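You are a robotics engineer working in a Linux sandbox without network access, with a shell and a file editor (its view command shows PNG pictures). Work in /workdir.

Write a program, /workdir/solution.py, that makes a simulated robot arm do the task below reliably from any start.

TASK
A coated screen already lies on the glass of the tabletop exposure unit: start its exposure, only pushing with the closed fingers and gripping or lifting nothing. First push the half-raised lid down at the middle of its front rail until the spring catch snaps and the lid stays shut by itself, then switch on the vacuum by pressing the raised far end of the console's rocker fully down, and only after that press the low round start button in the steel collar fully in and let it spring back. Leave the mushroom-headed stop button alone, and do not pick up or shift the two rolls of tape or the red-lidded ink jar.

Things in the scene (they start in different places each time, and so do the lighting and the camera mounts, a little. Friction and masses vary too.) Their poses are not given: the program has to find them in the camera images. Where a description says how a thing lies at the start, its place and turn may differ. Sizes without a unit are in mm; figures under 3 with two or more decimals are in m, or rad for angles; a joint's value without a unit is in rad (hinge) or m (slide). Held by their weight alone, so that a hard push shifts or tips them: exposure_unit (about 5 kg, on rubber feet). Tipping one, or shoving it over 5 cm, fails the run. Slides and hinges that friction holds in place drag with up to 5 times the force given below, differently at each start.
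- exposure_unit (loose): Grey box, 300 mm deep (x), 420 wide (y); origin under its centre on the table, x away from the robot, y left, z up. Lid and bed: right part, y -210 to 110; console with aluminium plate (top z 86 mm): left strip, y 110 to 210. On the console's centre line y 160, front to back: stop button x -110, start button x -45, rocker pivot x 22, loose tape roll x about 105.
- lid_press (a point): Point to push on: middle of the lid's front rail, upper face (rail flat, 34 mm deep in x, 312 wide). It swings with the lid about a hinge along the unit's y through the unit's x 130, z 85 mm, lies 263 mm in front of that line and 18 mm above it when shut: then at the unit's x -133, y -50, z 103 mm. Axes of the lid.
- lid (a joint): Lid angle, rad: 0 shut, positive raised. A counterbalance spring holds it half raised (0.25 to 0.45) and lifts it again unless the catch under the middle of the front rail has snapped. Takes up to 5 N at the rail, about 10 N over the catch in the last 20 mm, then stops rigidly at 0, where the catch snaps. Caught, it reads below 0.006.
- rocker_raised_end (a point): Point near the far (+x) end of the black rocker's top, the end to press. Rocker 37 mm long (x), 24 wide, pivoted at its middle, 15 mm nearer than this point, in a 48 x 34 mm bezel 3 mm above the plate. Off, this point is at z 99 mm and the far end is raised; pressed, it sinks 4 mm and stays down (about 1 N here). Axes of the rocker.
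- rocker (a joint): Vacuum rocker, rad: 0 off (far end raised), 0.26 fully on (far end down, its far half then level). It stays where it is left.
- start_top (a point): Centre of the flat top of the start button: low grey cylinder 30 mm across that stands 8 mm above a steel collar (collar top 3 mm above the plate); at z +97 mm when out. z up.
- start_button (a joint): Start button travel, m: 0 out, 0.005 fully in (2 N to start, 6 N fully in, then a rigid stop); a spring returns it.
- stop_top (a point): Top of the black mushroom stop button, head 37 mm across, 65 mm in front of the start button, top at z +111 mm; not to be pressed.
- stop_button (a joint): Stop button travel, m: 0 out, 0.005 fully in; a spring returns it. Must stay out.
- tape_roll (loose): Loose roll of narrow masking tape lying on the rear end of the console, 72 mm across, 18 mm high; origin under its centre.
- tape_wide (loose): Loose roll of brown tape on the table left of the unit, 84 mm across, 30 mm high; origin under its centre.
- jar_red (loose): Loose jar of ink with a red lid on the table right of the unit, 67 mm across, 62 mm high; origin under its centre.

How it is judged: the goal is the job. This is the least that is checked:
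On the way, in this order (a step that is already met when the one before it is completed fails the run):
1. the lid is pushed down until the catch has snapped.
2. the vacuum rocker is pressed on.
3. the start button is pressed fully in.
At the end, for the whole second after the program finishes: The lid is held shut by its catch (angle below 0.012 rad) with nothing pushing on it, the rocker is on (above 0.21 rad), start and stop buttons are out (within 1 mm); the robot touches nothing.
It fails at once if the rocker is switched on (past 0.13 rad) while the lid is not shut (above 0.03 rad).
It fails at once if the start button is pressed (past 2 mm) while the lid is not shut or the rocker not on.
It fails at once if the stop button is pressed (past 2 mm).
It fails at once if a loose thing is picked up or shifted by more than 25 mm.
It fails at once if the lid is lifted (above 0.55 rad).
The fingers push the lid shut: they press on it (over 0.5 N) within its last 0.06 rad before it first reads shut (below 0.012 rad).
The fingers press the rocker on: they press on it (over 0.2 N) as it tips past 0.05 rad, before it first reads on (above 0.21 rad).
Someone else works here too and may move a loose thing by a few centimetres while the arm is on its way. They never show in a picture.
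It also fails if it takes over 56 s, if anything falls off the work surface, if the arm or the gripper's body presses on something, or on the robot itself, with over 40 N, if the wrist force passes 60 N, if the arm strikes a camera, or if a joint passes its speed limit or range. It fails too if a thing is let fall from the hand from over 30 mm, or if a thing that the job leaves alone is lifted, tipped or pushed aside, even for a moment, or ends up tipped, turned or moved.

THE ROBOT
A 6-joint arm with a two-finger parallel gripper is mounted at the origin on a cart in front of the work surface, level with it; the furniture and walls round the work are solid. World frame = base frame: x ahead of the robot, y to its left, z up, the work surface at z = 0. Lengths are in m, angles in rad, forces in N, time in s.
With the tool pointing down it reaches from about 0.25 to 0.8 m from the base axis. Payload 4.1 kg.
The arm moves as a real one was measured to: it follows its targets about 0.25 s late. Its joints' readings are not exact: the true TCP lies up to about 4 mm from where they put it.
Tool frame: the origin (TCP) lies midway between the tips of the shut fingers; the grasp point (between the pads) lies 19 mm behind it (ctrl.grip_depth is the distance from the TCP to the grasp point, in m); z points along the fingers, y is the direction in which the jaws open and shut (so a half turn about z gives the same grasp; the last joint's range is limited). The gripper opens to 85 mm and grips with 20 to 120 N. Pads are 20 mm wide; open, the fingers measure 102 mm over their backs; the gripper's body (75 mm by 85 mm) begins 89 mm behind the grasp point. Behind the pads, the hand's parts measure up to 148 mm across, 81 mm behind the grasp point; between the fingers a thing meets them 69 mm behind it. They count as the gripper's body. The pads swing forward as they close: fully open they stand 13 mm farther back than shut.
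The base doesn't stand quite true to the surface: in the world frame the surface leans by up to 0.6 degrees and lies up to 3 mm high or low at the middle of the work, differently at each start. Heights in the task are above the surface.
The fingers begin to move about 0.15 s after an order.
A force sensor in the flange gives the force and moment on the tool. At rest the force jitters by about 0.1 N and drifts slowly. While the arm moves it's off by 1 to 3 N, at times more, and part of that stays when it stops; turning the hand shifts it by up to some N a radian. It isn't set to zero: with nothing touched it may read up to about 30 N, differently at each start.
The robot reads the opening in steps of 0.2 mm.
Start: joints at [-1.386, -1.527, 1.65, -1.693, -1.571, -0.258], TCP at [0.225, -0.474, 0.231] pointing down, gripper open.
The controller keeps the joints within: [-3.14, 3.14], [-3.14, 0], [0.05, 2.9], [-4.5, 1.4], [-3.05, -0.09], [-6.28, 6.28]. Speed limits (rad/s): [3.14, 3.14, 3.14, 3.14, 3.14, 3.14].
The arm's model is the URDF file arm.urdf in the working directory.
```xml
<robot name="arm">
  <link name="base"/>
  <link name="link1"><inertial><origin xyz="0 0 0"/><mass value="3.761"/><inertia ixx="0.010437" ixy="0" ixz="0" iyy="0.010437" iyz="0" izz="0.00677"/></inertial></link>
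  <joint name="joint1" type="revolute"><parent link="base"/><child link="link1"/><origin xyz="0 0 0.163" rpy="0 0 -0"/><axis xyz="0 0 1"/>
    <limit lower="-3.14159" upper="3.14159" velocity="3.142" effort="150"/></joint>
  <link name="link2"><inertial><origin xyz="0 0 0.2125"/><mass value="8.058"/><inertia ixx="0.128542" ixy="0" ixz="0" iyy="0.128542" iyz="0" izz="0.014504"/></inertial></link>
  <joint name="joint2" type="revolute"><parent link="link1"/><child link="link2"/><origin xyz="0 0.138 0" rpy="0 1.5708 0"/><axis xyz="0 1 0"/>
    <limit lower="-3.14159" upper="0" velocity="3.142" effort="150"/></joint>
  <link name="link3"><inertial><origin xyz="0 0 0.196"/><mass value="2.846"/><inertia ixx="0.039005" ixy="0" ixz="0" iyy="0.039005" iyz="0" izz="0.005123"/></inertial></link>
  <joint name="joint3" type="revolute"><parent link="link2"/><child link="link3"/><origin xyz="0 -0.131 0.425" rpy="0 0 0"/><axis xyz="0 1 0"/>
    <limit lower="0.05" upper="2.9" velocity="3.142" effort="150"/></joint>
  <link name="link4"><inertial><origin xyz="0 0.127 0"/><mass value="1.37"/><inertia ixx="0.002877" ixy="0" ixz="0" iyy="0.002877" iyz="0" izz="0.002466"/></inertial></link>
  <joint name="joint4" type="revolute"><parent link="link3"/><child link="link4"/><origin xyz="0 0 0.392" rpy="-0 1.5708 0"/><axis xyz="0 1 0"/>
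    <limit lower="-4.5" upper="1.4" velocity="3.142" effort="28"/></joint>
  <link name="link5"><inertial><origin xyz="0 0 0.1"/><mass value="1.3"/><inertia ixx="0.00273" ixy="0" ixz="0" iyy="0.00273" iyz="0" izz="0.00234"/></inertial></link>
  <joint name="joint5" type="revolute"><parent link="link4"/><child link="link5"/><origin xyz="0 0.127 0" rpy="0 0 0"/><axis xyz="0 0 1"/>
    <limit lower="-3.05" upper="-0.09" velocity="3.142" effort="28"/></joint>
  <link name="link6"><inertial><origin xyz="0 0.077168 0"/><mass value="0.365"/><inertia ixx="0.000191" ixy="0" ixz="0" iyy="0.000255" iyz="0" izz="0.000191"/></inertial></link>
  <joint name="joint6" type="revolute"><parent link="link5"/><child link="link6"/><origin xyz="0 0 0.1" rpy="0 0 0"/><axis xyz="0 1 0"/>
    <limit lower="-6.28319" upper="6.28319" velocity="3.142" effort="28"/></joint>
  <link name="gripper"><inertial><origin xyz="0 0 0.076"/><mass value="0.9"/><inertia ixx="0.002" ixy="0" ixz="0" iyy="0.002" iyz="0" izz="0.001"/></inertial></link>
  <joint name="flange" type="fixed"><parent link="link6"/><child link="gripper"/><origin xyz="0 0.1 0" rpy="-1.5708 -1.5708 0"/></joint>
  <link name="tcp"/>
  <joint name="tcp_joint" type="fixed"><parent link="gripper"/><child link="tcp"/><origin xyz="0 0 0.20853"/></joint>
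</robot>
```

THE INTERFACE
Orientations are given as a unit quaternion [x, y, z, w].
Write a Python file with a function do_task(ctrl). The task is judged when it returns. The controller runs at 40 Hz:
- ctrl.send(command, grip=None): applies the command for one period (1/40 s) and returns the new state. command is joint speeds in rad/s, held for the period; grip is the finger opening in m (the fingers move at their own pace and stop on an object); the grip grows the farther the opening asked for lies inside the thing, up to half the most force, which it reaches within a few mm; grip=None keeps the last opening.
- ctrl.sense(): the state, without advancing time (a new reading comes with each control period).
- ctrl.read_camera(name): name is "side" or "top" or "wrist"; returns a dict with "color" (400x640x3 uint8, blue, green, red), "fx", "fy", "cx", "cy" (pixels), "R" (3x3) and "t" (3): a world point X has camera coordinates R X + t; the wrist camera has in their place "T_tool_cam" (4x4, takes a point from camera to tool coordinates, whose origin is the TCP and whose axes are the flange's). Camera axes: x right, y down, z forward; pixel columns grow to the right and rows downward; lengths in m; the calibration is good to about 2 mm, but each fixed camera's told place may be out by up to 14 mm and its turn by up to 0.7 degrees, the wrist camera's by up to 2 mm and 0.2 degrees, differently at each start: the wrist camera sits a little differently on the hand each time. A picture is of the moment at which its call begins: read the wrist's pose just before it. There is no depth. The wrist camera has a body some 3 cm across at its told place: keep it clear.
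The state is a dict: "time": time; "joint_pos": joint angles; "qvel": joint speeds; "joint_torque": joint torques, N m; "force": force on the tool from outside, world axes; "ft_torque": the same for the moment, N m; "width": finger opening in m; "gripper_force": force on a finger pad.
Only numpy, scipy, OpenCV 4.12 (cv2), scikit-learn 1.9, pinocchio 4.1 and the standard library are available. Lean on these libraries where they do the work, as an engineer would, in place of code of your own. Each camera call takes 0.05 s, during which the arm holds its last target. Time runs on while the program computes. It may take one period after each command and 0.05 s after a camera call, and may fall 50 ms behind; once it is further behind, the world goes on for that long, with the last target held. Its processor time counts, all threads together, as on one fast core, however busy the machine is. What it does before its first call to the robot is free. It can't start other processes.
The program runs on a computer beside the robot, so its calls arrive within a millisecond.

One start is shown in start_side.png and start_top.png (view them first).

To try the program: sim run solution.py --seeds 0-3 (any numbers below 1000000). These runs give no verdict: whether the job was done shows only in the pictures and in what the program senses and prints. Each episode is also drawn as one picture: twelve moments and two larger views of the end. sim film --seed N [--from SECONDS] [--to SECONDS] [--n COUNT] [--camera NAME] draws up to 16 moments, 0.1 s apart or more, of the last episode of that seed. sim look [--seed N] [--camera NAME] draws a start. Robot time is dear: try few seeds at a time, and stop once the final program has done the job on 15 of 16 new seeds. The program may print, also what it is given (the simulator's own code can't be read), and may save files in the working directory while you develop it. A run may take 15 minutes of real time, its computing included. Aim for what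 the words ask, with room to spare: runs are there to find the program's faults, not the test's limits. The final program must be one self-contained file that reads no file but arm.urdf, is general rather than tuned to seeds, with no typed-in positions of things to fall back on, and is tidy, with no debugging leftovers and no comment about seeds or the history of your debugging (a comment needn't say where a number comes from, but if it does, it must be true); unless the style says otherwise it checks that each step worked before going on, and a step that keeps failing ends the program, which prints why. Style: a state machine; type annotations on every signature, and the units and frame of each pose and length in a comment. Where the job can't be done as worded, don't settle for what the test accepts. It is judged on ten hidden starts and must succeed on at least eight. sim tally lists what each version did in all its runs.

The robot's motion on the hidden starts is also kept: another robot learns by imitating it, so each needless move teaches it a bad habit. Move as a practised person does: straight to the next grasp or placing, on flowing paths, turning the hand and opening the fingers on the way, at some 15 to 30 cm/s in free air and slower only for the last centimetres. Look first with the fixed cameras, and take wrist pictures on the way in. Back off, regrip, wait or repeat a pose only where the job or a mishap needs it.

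View /workdir/start_side.png

View /workdir/start_top.png

```bash
cd /workdir; ls -la; sim --help; cat arm.urdf | head -5; nproc; python -V
```

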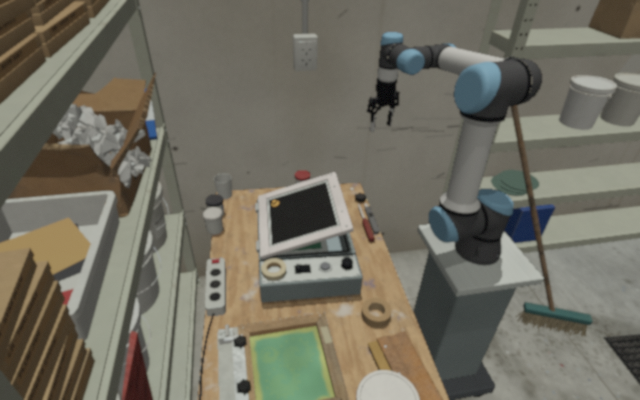

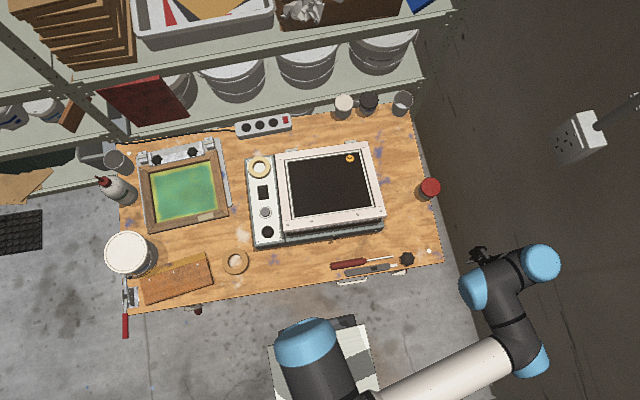

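```text
total 792
drwxr-xr-x  3 agent agent   4096 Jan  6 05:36 .
drwxr-xr-x 23 root  root    4096 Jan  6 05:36 ..
-rw-r--r--  1 agent agent   2854 Jan  1  1970 arm.urdf
drwxr-xr-x  2 agent agent   4096 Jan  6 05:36 pics
-rw-r--r--  1 agent agent 312683 Jan  1  1970 start_side.png
-rw-r--r--  1 agent agent 476081 Jan  1  1970 start_top.png
usage: sim [-h] {run,look,film,tally} ...

positional arguments:
  {run,look,film,tally}

options:
  -h, --help            show this help message and exit
<robot name="arm">
  <link name="base"/>
  <link name="link1"><inertial><origin xyz="0 0 0"/><mass value="3.761"/><inertia ixx="0.010437" ixy="0" ixz="0" iyy="0.010437" iyz="0" izz="0.00677"/></inertial></link>
  <joint name="joint1" type="revolute"><parent link="base"/><child link="link1"/><origin xyz="0 0 0.163" rpy="0 0 -0"/><axis xyz="0 0 1"/>
    <limit lower="-3.14159" upper="3.14159" velocity="3.142" effort="150"/></joint>
4
Python 3.13.15
```

```bash
cd /workdir; sim run --help; sim look --help; sim film --help; ls pics; for s in 1 2 3 4; do sim look --seed $s; done; ls pics
```

```text
usage: sim run [-h] [--seeds SEEDS] [--film] program

positional arguments:
  program

options:
  -h, --help     show this help message and exit
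  --seeds SEEDS
  --film
usage: sim look [-h] [--seed SEED] [--camera CAMERA]

options:
  -h, --help       show this help message and exit
  --seed SEED
  --camera CAMERA
usage: sim film [-h] [--seed SEED] [--from START] [--to STOP] [--n N]
                [--camera CAMERA]

options:
  -h, --help       show this help message and exit
  --seed SEED
  --from START
  --to STOP
  --n N
  --camera CAMERA
picture: /workdir/pics/look_1.png
picture: /workdir/pics/look_2.png
picture: /workdir/pics/look_3.png
picture: /workdir/pics/look_4.png
look_1.png
look_2.png
look_3.png
look_4.png
```

View /workdir/pics/look_1.png

View /workdir/pics/look_2.png

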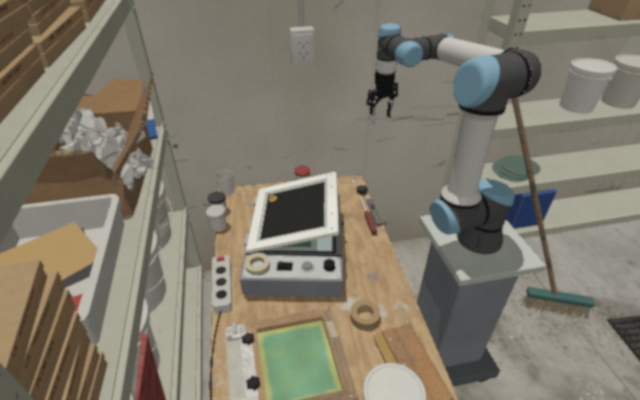

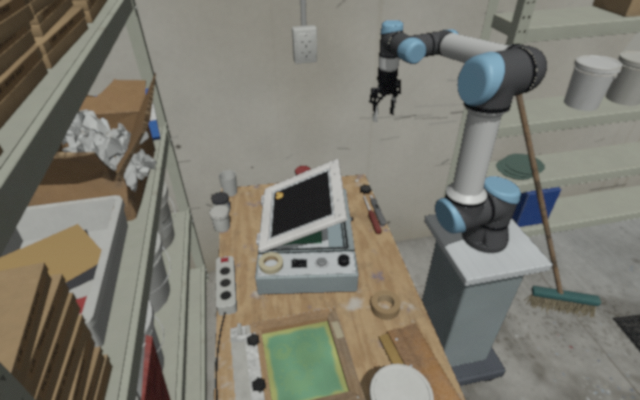

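```bash
cd /workdir; mkdir -p dev data; cat > dev/cap0.py <<'E'
import pickle, time, numpy as np
def do_task(ctrl):
    s=ctrl.sense(); d={'state':s}
    for n in ('top','side','wrist'):
        d[n]=ctrl.read_camera(n)
        print(n,{k:(np.round(v,4).tolist()) for k,v in d[n].items() if k!='color'})
    print(s, ctrl.grip_depth, [a for a in dir(ctrl) if a[0]!='_'])
    pickle.dump(d,open('data/s_%d.pkl'%int(time.time()*1000),'wb'))
E
sim run dev/cap0.py --seeds 0-3; ls data pics; for s in 4 5 6 7 8 9 10 11 12 13 14 15; do sim look --seed $s --camera top; done
```

```text
seed 0: ran (1.45 s)
  peaks (forces smoothed over 0.04 s; joint_speed as a share of its limit): {'wrist_N': 0.02, 'joint_speed': 0.0}
  printed:
    top {'fx': 429.861, 'fy': 429.861, 'cx': 320.7459, 'cy': 193.6876, 'R': [[-0.2821, -0.9594, -0.0035], [-0.9292, 0.2742, -0.2479], [0.2388, -0.0667, -0.9688]], 't': [0.0624, 0.6063, 1.3394]}
    side {'fx': 409.523, 'fy': 409.523, 'cx': 312.9151, 'cy': 205.8748, 'R': [[-0.9817, 0.1902, -0.0022], [0.1202, 0.6112, -0.7823], [-0.1475, -0.7683, -0.6229]], 't': [0.5733, 0.1233, 1.3939]}
    wrist {'fx': 282.0931, 'fy': 282.0931, 'cx': 316.9066, 'cy': 203.8932, 'T_tool_cam': [[0.0003, -0.9738, -0.2276, 0.0676], [1.0, 0.0003, -0.0, 0.0014], [0.0001, -0.2276, 0.9738, -0.1879], [0.0, 0.0, 0.0, 1.0]]}
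    {'time': 0.0, 'joint_pos': array([-1.38612 , -1.527108,  1.64964 , -1.693188, -1.5708  , -0.258156]), 'qvel': array([ 1.90370658e-03, -6.71685579e-04, -3.29068003e-03, -1.33939637e-03,
           -2.57388718e-03, -5.13922468e-05]), 'joint_torque': array([-8.31020185e-02, -2.47256886e+01, -2.29727927e+01, -2.55225771e+00,
           -1.43653783e-02,  1.09203284e-02]), 'force': array([  3.65491247,   6.32206257, -10.54463   ]), 'ft_torque': array([ 0.19828116, -0.02688161,  0.0532219 ]), 'gripper_force': 0.0, 'width': 0.085386} 0.0188 ['IKError', 'grip_depth', 'read_camera', 'send', 'sense']
seed 1: ran (1.45 s)
  peaks (forces smoothed over 0.04 s; joint_speed as a share of its limit): {'wrist_N': 0.03, 'joint_speed': 0.0}
  printed:
    top {'fx': 429.861, 'fy': 429.861, 'cx': 320.7459, 'cy': 193.6876, 'R': [[-0.3569, -0.9341, -0.0081], [-0.9105, 0.3498, -0.2206], [0.2089, -0.0714, -0.9753]], 't': [0.0905, 0.5616, 1.3449]}
    side {'fx': 409.523, 'fy': 409.523, 'cx': 312.9151, 'cy': 205.8748, 'R': [[-0.9783, 0.2072, 0.0042], [0.1261, 0.6111, -0.7815], [-0.1645, -0.764, -0.6239]], 't': [0.5725, 0.1194, 1.4243]}
    wrist {'fx': 282.0931, 'fy': 282.0931, 'cx': 316.9066, 'cy': 203.8932, 'T_tool_cam': [[0.0003, -0.9738, -0.2276, 0.0676], [1.0, 0.0003, -0.0, 0.0014], [0.0001, -0.2276, 0.9738, -0.1879], [0.0, 0.0, 0.0, 1.0]]}
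    {'time': 0.0, 'joint_pos': array([-1.386096, -1.527084,  1.649604, -1.693212, -1.570788, -0.258084]), 'qvel': array([-3.34871763e-04,  6.10159329e-04, -2.76175596e-03, -8.76661585e-05,
            3.01661413e-03,  2.61064635e-03]), 'joint_torque': array([  0.22396674, -24.94656303, -22.93974638,  -2.54055449,
             0.03120629,   0.02550177]), 'force': array([ 0.74732712, -6.5280074 , -2.73259294]), 'ft_torque': array([ 0.01720939,  0.00733847, -0.0030391 ]), 'gripper_force': 0.0, 'width': 0.085386} 0.0188 ['IKError', 'grip_depth', 'read_camera', 'send', 'sense']
seed 2: ran (1.45 s)
  peaks (forces smoothed over 0.04 s; joint_speed as a share of its limit): {'wrist_N': 0.04, 'joint_speed': 0.0}
  printed:
    top {'fx': 429.861, 'fy': 429.861, 'cx': 320.7459, 'cy': 193.6876, 'R': [[-0.3032, -0.9527, -0.0189], [-0.9223, 0.2984, -0.2457], [0.2397, -0.057, -0.9692]], 't': [0.0646, 0.5956, 1.3658]}
    side {'fx': 409.523, 'fy': 409.523, 'cx': 312.9151, 'cy': 205.8748, 'R': [[-0.9794, 0.2007, -0.0226], [0.1458, 0.6252, -0.7668], [-0.1398, -0.7542, -0.6415]], 't': [0.6046, 0.0864, 1.4112]}
    wrist {'fx': 282.0931, 'fy': 282.0931, 'cx': 316.9066, 'cy': 203.8932, 'T_tool_cam': [[0.0003, -0.9738, -0.2276, 0.0676], [1.0, 0.0003, -0.0, 0.0014], [0.0001, -0.2276, 0.9738, -0.1879], [0.0, 0.0, 0.0, 1.0]]}
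    {'time': 0.0, 'joint_pos': array([-1.38606 , -1.527084,  1.649616, -1.6932  , -1.570824, -0.258072]), 'qvel': array([-0.00105777, -0.00133998,  0.00088078,  0.0024579 ,  0.00100586,
           -0.00208829]), 'joint_torque': array([-1.53166550e-01, -2.47446473e+01, -2.29779268e+01, -2.55462905e+00,
           -1.55137418e-02, -1.97386255e-02]), 'force': array([-0.27955056, -2.07566551, -9.18244618]), 'ft_torque': array([ 0.06565249, -0.13302473,  0.02889008]), 'gripper_force': 0.0, 'width': 0.085386} 0.0188 ['IKError', 'grip_depth', 'read_camera', 'send', 'sense']
seed 3: ran (1.45 s)
  peaks (forces smoothed over 0.04 s; joint_speed as a share of its limit): {'wrist_N': 0.02, 'joint_speed': 0.0}
  printed:
    top {'fx': 429.861, 'fy': 429.861, 'cx': 320.7459, 'cy': 193.6876, 'R': [[-0.2783, -0.9605, 0.0003], [-0.9318, 0.2699, -0.2429], [0.2332, -0.0678, -0.9701]], 't': [0.0365, 0.5904, 1.357]}
    side {'fx': 409.523, 'fy': 409.523, 'cx': 312.9151, 'cy': 205.8748, 'R': [[-0.9866, 0.163, 0.0075], [0.098, 0.6288, -0.7713], [-0.1304, -0.7603, -0.6364]], 't': [0.5801, 0.12, 1.3997]}
    wrist {'fx': 282.0931, 'fy': 282.0931, 'cx': 316.9066, 'cy': 203.8932, 'T_tool_cam': [[0.0003, -0.9738, -0.2276, 0.0676], [1.0, 0.0003, -0.0, 0.0014], [0.0001, -0.2276, 0.9738, -0.1879], [0.0, 0.0, 0.0, 1.0]]}
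    {'time': 0.0, 'joint_pos': array([-1.386084, -1.527096,  1.649592, -1.6932  , -1.570764, -0.258096]), 'qvel': array([-9.57715627e-04,  1.60356263e-03,  1.05562571e-03,  7.81024448e-04,
           -1.19632102e-05, -1.56842902e-03]), 'joint_torque': array([-2.70051334e-01, -2.50076484e+01, -2.29602195e+01, -2.51464263e+00,
           -1.49549423e-02, -4.06695468e-03]), 'force': array([3.13636748, 0.32475888, 0.95185529]), 'ft_torque': array([-0.00801923, -0.04123627,  0.02923043]), 'gripper_force': 0.0, 'width': 0.085386} 0.0188 ['IKError', 'grip_depth', 'read_camera', 'send', 'sense']
4 run
data:
s_1799213832392.pkl
s_1799213832411.pkl
s_1799213832606.pkl
s_1799213833343.pkl

pics:
look_1.png
look_2.png
look_3.png
look_4.png
picture: /workdir/pics/look_5.png
picture: /workdir/pics/look_6.png
picture: /workdir/pics/look_7.png
picture: /workdir/pics/look_8.png
picture: /workdir/pics/look_9.png
picture: /workdir/pics/look_10.png
picture: /workdir/pics/look_11.png
picture: /workdir/pics/look_12.png
picture: /workdir/pics/look_13.png
picture: /workdir/pics/look_14.png
picture: /workdir/pics/look_15.png
picture: /workdir/pics/look_16.png
```

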